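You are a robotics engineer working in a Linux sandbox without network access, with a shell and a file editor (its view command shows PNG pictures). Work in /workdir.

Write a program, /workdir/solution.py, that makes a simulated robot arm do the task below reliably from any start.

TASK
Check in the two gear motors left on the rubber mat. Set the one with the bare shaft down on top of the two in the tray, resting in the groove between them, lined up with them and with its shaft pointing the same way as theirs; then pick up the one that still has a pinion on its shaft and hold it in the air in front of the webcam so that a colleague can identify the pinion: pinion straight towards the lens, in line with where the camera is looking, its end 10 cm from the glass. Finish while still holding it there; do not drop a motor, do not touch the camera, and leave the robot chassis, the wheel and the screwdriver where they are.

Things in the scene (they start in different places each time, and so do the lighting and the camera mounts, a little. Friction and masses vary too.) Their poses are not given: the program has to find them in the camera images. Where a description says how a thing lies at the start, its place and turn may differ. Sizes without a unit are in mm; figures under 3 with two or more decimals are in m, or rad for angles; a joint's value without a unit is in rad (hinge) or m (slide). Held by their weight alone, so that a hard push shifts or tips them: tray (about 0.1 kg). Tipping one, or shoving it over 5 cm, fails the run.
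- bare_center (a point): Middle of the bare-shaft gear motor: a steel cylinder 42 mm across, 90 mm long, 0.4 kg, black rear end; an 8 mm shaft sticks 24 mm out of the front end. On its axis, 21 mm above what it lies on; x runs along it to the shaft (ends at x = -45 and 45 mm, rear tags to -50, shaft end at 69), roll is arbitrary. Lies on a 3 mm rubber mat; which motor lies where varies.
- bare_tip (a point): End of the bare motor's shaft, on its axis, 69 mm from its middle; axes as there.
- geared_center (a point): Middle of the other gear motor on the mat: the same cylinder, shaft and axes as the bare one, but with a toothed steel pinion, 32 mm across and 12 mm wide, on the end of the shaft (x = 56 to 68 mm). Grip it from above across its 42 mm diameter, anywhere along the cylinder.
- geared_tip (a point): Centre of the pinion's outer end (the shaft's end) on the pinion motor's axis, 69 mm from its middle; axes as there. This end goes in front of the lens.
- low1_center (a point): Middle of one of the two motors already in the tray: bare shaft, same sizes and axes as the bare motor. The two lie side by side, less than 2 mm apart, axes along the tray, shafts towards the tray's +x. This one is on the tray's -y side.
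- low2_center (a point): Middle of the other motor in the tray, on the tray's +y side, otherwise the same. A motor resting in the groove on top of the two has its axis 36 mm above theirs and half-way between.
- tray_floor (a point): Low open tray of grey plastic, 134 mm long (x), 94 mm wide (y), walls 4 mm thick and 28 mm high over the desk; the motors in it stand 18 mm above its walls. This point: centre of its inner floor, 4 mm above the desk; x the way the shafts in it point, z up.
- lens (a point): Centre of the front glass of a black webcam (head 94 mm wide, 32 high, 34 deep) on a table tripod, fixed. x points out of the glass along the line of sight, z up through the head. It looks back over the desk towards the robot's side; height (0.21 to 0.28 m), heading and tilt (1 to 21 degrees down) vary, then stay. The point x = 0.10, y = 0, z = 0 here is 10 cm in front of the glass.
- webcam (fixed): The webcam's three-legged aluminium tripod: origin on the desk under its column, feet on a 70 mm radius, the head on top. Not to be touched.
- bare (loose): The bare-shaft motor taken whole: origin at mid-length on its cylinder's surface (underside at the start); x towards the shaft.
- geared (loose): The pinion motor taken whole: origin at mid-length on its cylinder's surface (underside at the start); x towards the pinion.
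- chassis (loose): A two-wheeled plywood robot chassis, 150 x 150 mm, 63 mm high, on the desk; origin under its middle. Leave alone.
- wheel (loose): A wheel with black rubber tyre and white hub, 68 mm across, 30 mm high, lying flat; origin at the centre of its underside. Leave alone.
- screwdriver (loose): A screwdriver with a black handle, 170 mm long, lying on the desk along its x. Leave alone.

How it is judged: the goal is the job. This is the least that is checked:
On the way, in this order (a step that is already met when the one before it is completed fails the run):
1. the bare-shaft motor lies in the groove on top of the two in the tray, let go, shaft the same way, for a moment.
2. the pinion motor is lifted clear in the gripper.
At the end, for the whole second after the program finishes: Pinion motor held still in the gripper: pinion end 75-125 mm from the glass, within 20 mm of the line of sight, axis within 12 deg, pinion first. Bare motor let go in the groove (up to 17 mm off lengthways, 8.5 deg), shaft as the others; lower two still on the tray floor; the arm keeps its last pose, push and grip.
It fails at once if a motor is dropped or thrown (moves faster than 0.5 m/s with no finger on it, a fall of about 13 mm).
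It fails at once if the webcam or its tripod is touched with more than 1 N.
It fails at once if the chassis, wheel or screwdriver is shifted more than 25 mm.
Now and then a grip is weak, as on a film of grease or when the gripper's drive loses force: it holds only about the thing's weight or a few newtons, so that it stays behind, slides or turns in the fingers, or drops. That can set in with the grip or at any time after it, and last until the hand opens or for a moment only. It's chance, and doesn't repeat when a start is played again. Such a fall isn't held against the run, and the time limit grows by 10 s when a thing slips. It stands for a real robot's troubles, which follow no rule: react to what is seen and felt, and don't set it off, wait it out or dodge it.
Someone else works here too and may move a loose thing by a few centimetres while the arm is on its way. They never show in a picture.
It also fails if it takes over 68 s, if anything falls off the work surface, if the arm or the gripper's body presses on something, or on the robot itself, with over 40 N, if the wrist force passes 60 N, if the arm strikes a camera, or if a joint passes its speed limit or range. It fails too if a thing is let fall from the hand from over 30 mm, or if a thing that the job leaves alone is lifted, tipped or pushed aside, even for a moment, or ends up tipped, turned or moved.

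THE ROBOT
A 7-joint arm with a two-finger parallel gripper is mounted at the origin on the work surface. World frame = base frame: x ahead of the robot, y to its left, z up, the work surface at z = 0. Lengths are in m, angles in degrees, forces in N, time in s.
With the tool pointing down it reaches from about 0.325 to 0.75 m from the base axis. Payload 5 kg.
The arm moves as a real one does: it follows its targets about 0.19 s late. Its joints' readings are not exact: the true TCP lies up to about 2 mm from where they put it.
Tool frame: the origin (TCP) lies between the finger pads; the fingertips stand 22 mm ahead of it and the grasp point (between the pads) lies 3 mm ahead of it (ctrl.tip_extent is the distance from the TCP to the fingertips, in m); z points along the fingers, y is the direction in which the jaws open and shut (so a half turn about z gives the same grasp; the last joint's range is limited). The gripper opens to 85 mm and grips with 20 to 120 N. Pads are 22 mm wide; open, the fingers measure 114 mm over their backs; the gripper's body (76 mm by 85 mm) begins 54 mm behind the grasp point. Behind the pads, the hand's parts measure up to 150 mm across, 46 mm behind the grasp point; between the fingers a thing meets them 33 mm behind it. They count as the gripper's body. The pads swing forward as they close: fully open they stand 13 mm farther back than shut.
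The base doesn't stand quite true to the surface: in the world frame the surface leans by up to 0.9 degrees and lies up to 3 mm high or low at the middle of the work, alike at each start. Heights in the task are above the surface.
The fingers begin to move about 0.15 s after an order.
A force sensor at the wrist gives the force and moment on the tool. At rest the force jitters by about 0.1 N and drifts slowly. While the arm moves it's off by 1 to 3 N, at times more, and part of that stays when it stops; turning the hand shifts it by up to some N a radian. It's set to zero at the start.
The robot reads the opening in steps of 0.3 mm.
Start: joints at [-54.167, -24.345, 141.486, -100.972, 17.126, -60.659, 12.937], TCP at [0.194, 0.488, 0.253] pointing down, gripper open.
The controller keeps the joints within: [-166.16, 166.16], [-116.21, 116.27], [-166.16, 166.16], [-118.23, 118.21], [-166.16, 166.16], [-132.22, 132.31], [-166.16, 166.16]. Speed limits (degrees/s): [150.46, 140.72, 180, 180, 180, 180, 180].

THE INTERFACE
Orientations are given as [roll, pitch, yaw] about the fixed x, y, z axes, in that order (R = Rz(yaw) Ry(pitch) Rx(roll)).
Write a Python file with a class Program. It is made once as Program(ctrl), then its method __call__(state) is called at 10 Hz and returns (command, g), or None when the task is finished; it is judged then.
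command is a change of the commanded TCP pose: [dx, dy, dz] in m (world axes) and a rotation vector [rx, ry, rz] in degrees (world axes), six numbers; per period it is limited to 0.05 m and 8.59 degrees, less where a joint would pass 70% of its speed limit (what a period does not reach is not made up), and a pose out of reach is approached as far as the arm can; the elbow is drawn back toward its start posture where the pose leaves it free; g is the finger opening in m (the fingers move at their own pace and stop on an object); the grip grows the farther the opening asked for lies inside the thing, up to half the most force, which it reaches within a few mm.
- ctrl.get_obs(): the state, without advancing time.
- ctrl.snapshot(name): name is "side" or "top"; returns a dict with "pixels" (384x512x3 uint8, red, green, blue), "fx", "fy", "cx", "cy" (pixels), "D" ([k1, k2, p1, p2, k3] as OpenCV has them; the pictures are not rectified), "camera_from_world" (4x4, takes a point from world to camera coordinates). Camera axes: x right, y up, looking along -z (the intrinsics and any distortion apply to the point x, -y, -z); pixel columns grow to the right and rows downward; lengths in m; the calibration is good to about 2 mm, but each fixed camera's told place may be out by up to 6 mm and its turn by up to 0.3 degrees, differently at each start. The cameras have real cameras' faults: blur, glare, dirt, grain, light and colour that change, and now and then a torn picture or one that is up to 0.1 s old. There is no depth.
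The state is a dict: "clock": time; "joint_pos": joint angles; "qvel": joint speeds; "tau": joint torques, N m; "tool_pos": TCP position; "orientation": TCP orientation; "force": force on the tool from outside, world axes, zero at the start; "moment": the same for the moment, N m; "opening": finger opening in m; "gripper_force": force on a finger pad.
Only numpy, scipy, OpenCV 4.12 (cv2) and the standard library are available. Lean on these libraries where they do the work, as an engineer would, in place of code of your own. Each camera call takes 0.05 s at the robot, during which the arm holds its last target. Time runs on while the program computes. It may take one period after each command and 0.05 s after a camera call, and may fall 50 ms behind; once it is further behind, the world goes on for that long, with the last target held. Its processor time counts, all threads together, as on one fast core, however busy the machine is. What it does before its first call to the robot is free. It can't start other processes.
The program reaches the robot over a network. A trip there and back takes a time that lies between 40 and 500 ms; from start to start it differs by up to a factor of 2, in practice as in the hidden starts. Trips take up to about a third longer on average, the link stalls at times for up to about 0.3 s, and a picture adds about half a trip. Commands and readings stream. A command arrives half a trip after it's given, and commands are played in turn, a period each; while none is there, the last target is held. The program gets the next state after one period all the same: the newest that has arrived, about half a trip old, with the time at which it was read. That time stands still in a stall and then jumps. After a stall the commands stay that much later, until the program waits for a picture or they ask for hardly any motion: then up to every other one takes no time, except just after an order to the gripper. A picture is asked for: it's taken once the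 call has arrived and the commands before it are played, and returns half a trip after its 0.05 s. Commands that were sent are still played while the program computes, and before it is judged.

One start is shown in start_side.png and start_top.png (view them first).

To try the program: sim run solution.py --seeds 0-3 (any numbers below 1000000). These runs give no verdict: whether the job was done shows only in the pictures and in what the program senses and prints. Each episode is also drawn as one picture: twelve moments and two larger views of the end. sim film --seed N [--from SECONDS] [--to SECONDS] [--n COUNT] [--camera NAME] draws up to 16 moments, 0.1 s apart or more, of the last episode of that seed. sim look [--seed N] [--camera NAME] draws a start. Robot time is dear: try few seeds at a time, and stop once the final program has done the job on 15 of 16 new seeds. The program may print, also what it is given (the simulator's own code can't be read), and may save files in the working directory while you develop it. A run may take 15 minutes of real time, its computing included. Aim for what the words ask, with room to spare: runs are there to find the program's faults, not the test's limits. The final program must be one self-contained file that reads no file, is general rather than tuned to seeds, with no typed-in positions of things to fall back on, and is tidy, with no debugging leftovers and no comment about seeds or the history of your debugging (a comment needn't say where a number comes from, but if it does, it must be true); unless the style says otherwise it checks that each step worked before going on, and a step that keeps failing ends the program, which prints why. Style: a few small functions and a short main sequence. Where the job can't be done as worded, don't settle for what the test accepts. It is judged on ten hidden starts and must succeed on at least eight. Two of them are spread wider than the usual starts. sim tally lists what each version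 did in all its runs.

```bash
cd /workdir; ls -la; sim --help; nproc; python3 -V
```

View /workdir/start_side.png

View /workdir/start_top.png

```text
total 628
drwxr-xr-x  3 agent agent   4096 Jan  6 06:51 .
drwxr-xr-x 23 root  root    4096 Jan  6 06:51 ..
drwxr-xr-x  2 agent agent   4096 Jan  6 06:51 pics
-rw-r--r--  1 agent agent 335644 Jan  1  1970 start_side.png
-rw-r--r--  1 agent agent 291781 Jan  1  1970 start_top.png
usage: sim [-h] {run,look,film,tally} ...

positional arguments:
  {run,look,film,tally}

options:
  -h, --help            show this help message and exit
4
Python 3.13.15
```

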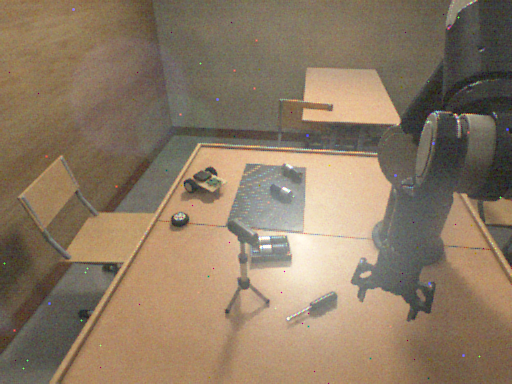

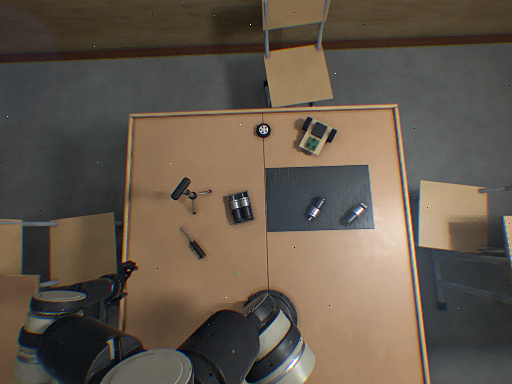

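```bash
cd /workdir; ls -la pics; for c in run look film tally; do sim $c --help; done; python3 -c "
import cv2
for n,b in (('side',(160,140,360,340)),('top',(155,105,395,285))):
    i=cv2.imread(f'start_{n}.png'); cv2.imwrite(f'z_{n}.png',cv2.resize(i[b[1]:b[3],b[0]:b[2]],None,fx=5,fy=5,interpolation=cv2.INTER_CUBIC))
"; pip list 2>/dev/null
```

View /workdir/z_side.png

View /workdir/z_top.png

```text
total 8
drwxr-xr-x 2 agent agent 4096 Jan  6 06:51 .
drwxr-xr-x 3 agent agent 4096 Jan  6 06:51 ..
usage: sim run [-h] [--seeds SEEDS] [--film] program

positional arguments:
  program

options:
  -h, --help     show this help message and exit
  --seeds SEEDS
  --film
usage: sim look [-h] [--seed SEED] [--camera CAMERA]

options:
  -h, --help       show this help message and exit
  --seed SEED
  --camera CAMERA
usage: sim film [-h] [--seed SEED] [--from START] [--to STOP] [--n N]
                [--camera CAMERA]

options:
  -h, --help       show this help message and exit
  --seed SEED
  --from START
  --to STOP
  --n N
  --camera CAMERA
usage: sim tally [-h] [program]

positional arguments:
  program

options:
  -h, --help  show this help message and exit
```

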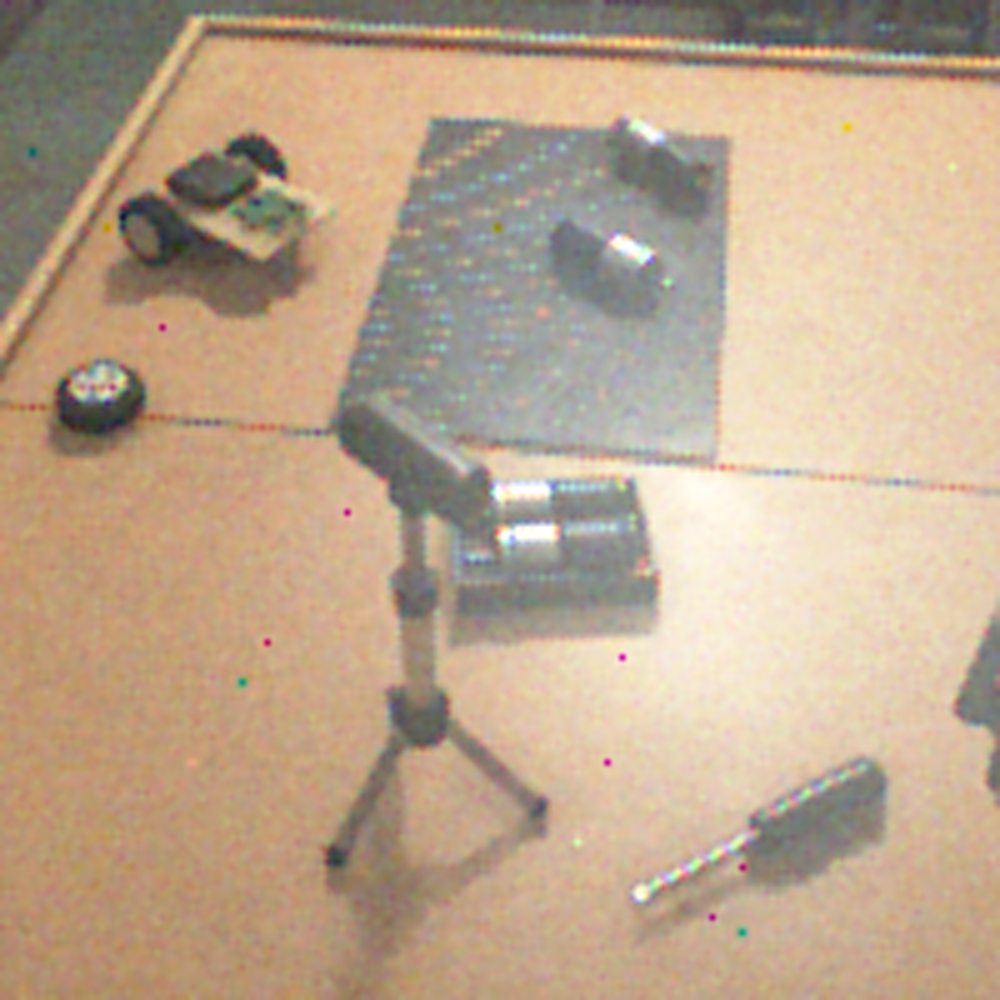

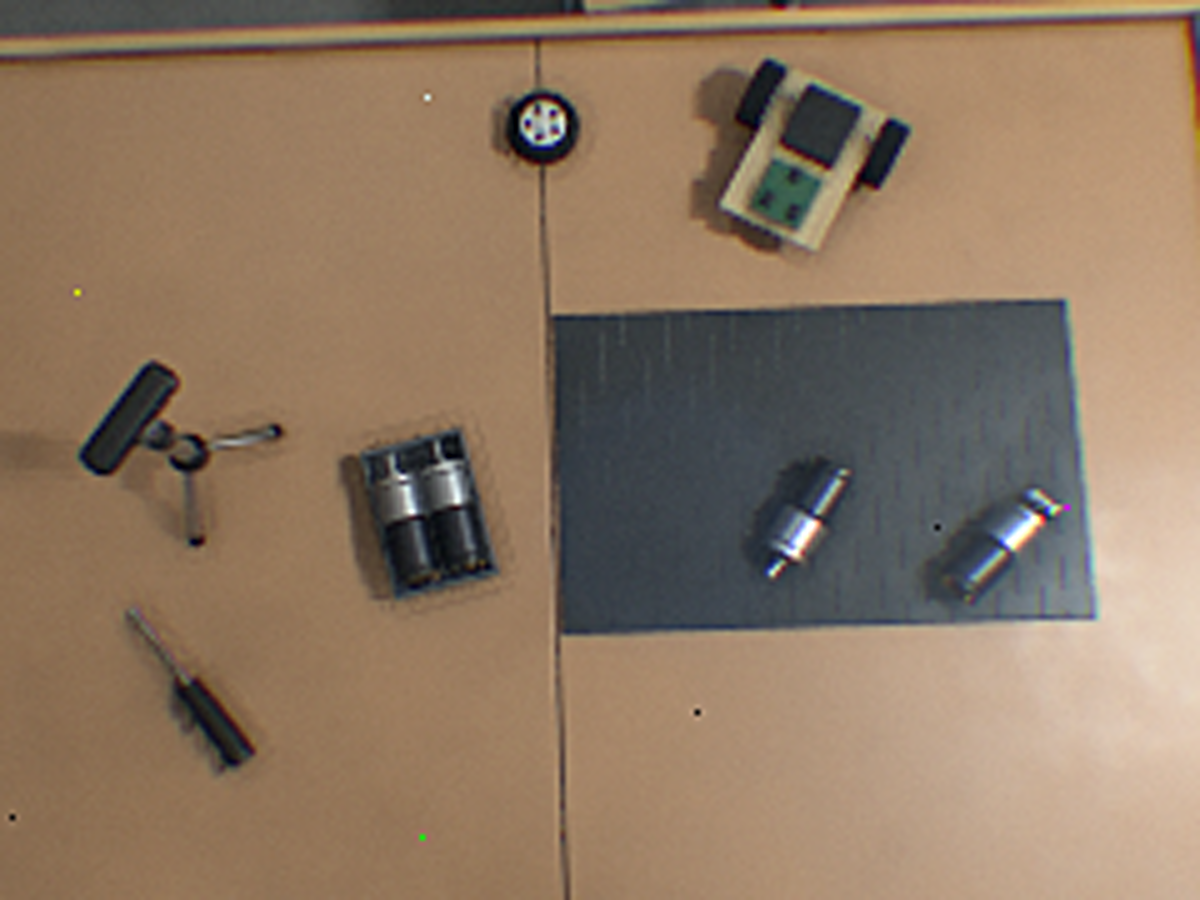

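```bash
cd /workdir; mkdir -p data; cat > probe.py <<'E'
import numpy as np, pickle, os, time
class Program:
    def __init__(s, ctrl):
        s.c=ctrl
    def __call__(s, st):
        print(st, s.c.tip_extent, [a for a in dir(s.c) if not a.startswith('_')])
        d={'top':[], 'side':[]}
        for i in range(6):
            for n in d:
                d[n].append(s.c.snapshot(n))
            print(s.c.get_obs()['clock'])
        print({k:v for k,v in d['top'][0].items() if k!='pixels'})
        print({k:v for k,v in d['side'][0].items() if k!='pixels'})
        pickle.dump(d,open(f'data/p_{time.time():.3f}.pkl','wb'))
        return None
E
time sim run probe.py --seeds 0-1; ls data pics; time sim look --seed 2; ls pics
```

```text
seed 0: ran (3.44 s)
  peaks (forces smoothed over 0.04 s; joint_speed as a share of its limit): {'wrist_N': 0.03, 'joint_speed': 0.0}
  printed:
    {'clock': 0.0, 'joint_pos': array([ -54.1667854 ,  -24.36991003,  141.49509079, -100.9952177 ,
             17.12849834,  -60.65881686,   12.93754248]), 'qvel': array([-0.22672237, -0.08896626, -0.17735667, -0.00747767,  0.09632071,
            0.32867297,  0.03061829]), 'tau': array([-7.51737543e-01,  5.60688831e+01, -1.16371429e+01,  2.30865386e+01,
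           -1.48220001e+00, -7.14177710e-02,  1.87949228e-02]), 'tool_pos': array([0.19364047, 0.4877048 , 0.25303637]), 'orientation': array([1.79973633e+02, 4.11104487e-02, 6.83524064e+01]), 'force': array([0., 0., 0.]), 'moment': array([-0.00279056, -0.00180504, -0.00419744]), 'gripper_force': 0.0, 'opening': 0.08536500000000001} 0.022 ['PlanningError', 'get_obs', 'snapshot', 'tip_extent']
    0.3667
    0.7083
    1.0667
    1.4
    1.7583
    2.1083
    {'fx': 293.08000000000004, 'fy': 293.168, 'cx': 257.48400000000004, 'cy': 186.324, 'D': array([-0.0326 ,  0.03686, -0.00016, -0.00024, -0.01284]), 'camera_from_world': array([[-0.00732382, -0.99991072, -0.01117691,  0.01494061],
           [ 0.98505449, -0.00913761,  0.17200044, -0.55109257],
           [-0.17208722, -0.00975017,  0.98503346, -1.21635273],
           [ 0.        ,  0.        ,  0.        ,  1.        ]])}
    {'fx': 342.26, 'fy': 342.26, 'cx': 255.772, 'cy': 191.344, 'D': array([0., 0., 0., 0., 0.]), 'camera_from_world': array([[-0.98834005, -0.15099065,  0.01964116,  0.52367059],
           [ 0.10388233, -0.57435819,  0.81198592, -0.1830818 ],
           [-0.11132122,  0.80455857,  0.58334646, -1.19135287],
           [ 0.        ,  0.        ,  0.        ,  1.        ]])}
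seed 1: ran (3.12 s)
  peaks (forces smoothed over 0.04 s; joint_speed as a share of its limit): {'wrist_N': 0.03, 'joint_speed': 0.0}
  printed:
    {'clock': 0.0, 'joint_pos': array([ -54.16668613,  -24.36981905,  141.49495234, -100.99531652,
             17.12852638,  -60.65855427,   12.93734626]), 'qvel': array([-0.1943686 , -0.00679928,  0.24476104,  0.18392562,  0.1240934 ,
            0.16073167,  0.09400521]), 'tau': array([-7.48993845e-01,  5.60892988e+01, -1.16273283e+01,  2.31108413e+01,
           -1.46401394e+00, -6.35767024e-02,  1.84752675e-02]), 'tool_pos': array([0.19364076, 0.48770579, 0.25303665]), 'orientation': array([1.79973727e+02, 4.08518456e-02, 6.83525368e+01]), 'force': array([0., 0., 0.]), 'moment': array([ 0.00414208, -0.00947688,  0.00280383]), 'gripper_force': 0.0, 'opening': 0.08536500000000001} 0.022 ['PlanningError', 'get_obs', 'snapshot', 'tip_extent']
    0.2667
    0.575
    0.875
    1.175
    1.4667
    1.7833
    {'fx': 293.08000000000004, 'fy': 293.168, 'cx': 257.48400000000004, 'cy': 186.324, 'D': array([-0.0326 ,  0.03686, -0.00016, -0.00024, -0.01284]), 'camera_from_world': array([[-0.01989984, -0.9996515 , -0.01734563,  0.03743143],
           [ 0.98339544, -0.02270041,  0.18005026, -0.54746261],
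           [-0.18038126, -0.01347464,  0.98350447, -1.23554685],
           [ 0.        ,  0.        ,  0.        ,  1.        ]])}
    {'fx': 342.26, 'fy': 342.26, 'cx': 255.772, 'cy': 191.344, 'D': array([0., 0., 0., 0., 0.]), 'camera_from_world': array([[-0.99238965, -0.12226729, -0.01461151,  0.5286533 ],
           [ 0.06041675, -0.58686729,  0.80742591, -0.15353122],
           [-0.1072968 ,  0.80039834,  0.58978801, -1.21443821],
           [ 0.        ,  0.        ,  0.        ,  1.        ]])}
2 run
data:
p_1799218316.104.pkl
p_1799218316.223.pkl

pics:
picture: /workdir/pics/look_1.png
look_1.png

real	0m6.751s
user	0m0.019s
sys	0m0.011s

real	0m2.340s
user	0m0.023s
sys	0m0.008s
```

```bash
cd /workdir; sed -i '/print/d' probe.py; sed -i 's/range(6)/range(5)/' probe.py; sim run probe.py --seeds 2-15 | grep ran; ls data pics; python3 -c "
import cv2; print(cv2.imread('pics/look_1.png').shape)"; sim look --seed 2 --camera foo
```

View /workdir/pics/look_1.png

```text
seed 2: ran (2.78 s)
seed 3: ran (3.07 s)
seed 4: ran (3.26 s)
seed 5: ran (2.94 s)
seed 6: ran (3.48 s)
seed 7: ran (3.29 s)
seed 8: ran (3.03 s)
seed 9: ran (2.98 s)
seed 10: ran (3.14 s)
seed 11: ran (2.63 s)
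seed 12: ran (3.26 s)
seed 13: ran (2.95 s)
seed 14: ran (2.83 s)
seed 15: ran (2.86 s)
data:
p_1799218316.104.pkl
p_1799218316.223.pkl
p_1799218331.227.pkl
p_1799218331.945.pkl
p_1799218332.357.pkl
p_1799218332.397.pkl
p_1799218339.258.pkl
p_1799218339.612.pkl
p_1799218339.705.pkl
p_1799218340.383.pkl
p_1799218346.550.pkl
p_1799218346.926.pkl
p_1799218347.310.pkl
p_1799218347.637.pkl
p_1799218352.990.pkl
p_1799218353.396.pkl

pics:
look_1.png
(384, 512, 3)
refused: cameras: side, top
```

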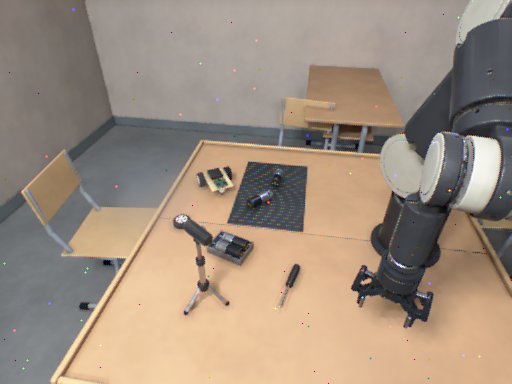

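```bash
cd /workdir; cat > mont.py <<'E'
import cv2,glob,pickle,numpy as np
fs=sorted(glob.glob('data/p_*.pkl'))
for n,b in (('side',(150,140,360,340)),('top',(145,115,395,275))):
  ims=[]
  for k,f in enumerate(fs):
    d=pickle.load(open(f,'rb'))
    i=np.median([s['pixels'] for s in d[n]],0).astype('uint8')[...,::-1]
    i=cv2.resize(i[b[1]:b[3],b[0]:b[2]],None,fx=4,fy=4,interpolation=cv2.INTER_CUBIC)
    cv2.putText(i,str(k),(10,30),0,1,(0,0,255),2); ims.append(i)
  for j in range(4):
    q=ims[4*j:4*j+4]
    cv2.imwrite(f'm_{n}{j}.png',np.vstack([np.hstack(q[:2]),np.hstack(q[2:])]))
E
python3 mont.py
```

View /workdir/m_top0.png

View /workdir/m_side0.png

View /workdir/m_top1.png

View /workdir/m_side1.png

View /workdir/m_top2.png

View /workdir/m_side2.png

View /workdir/m_top3.png

View /workdir/m_side3.png

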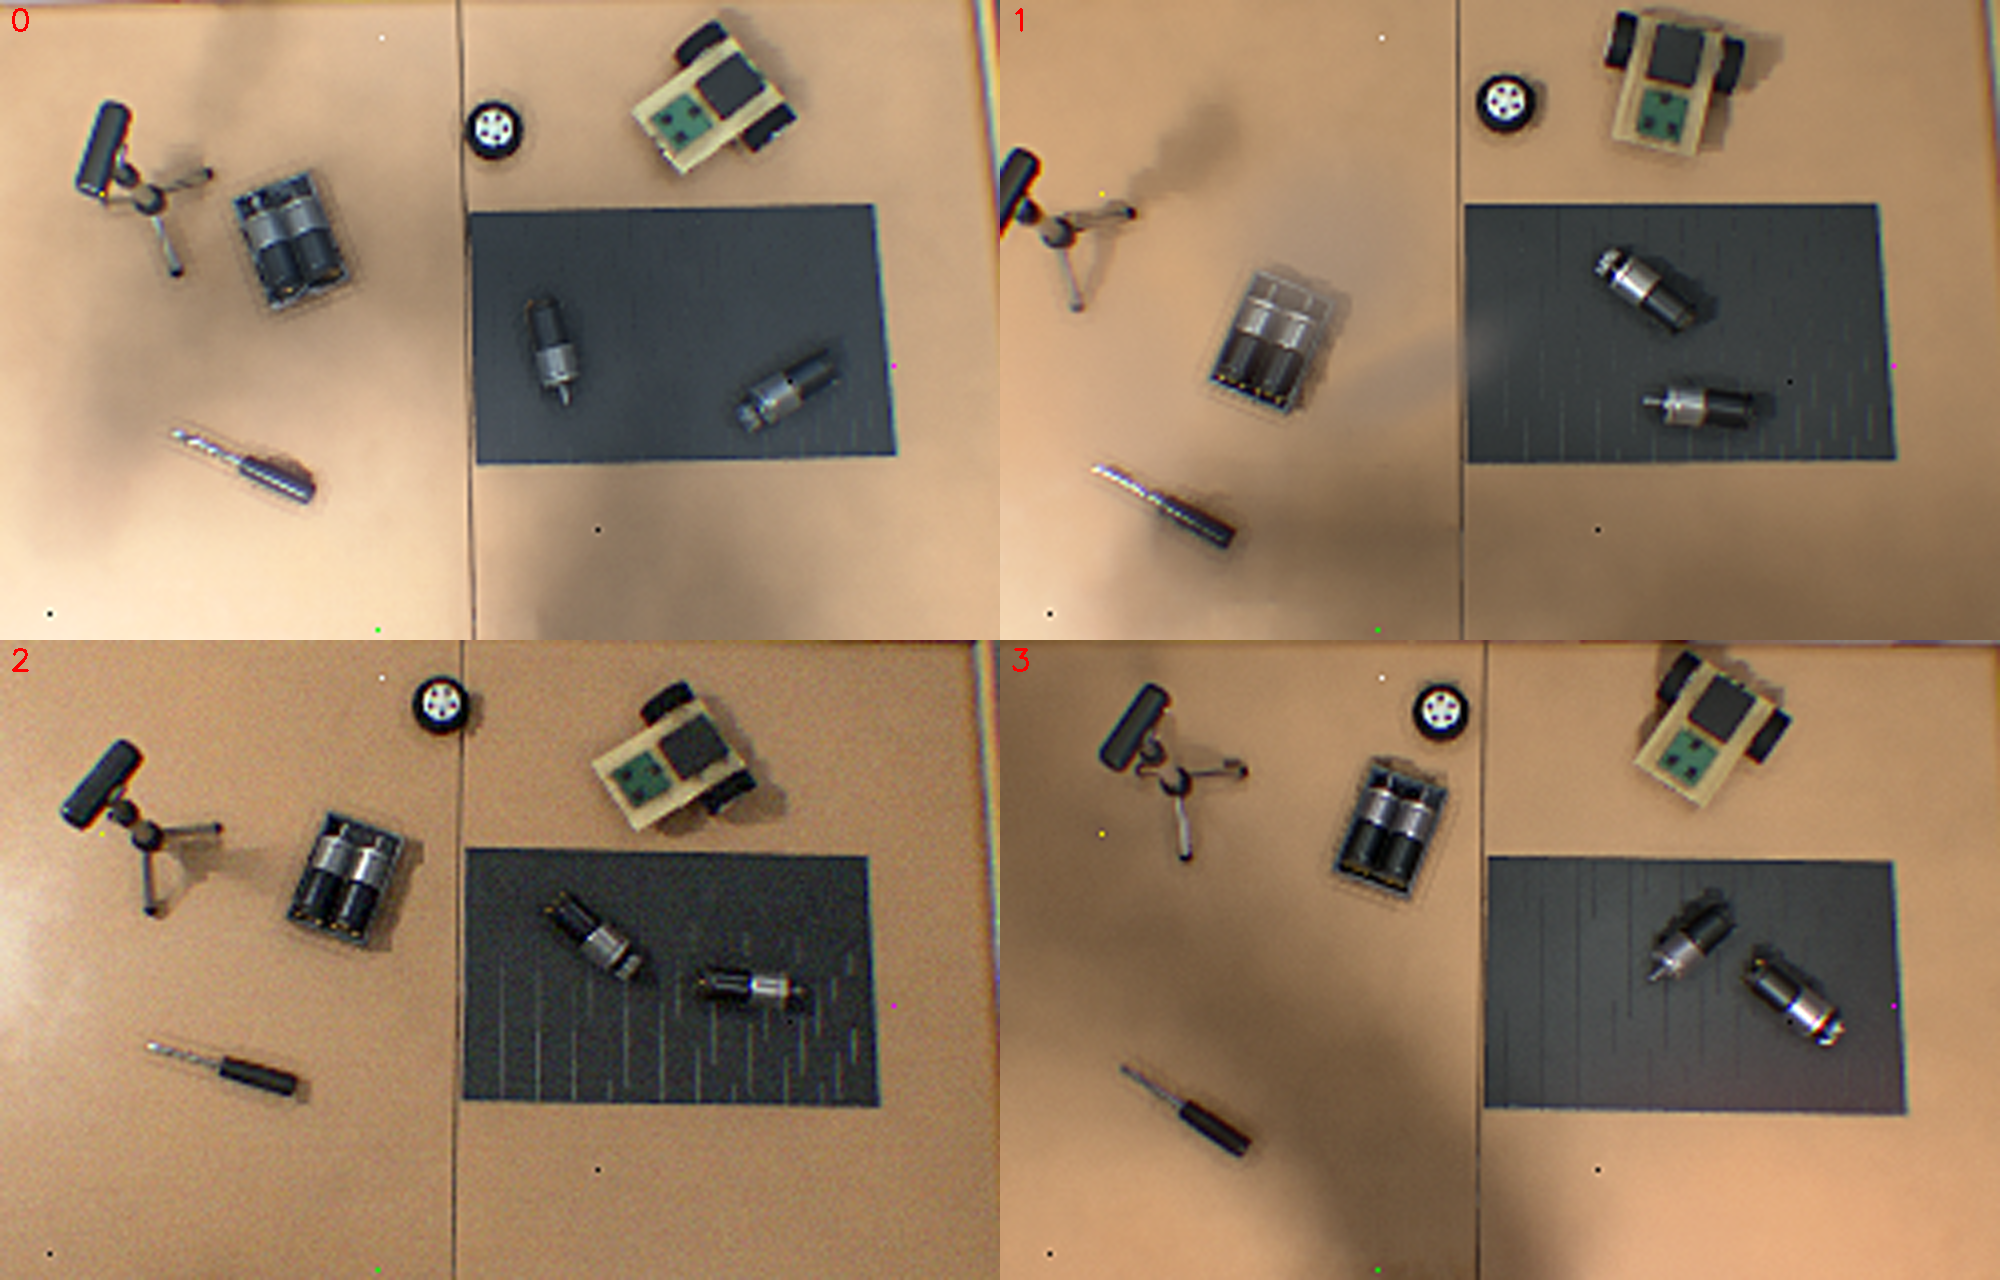

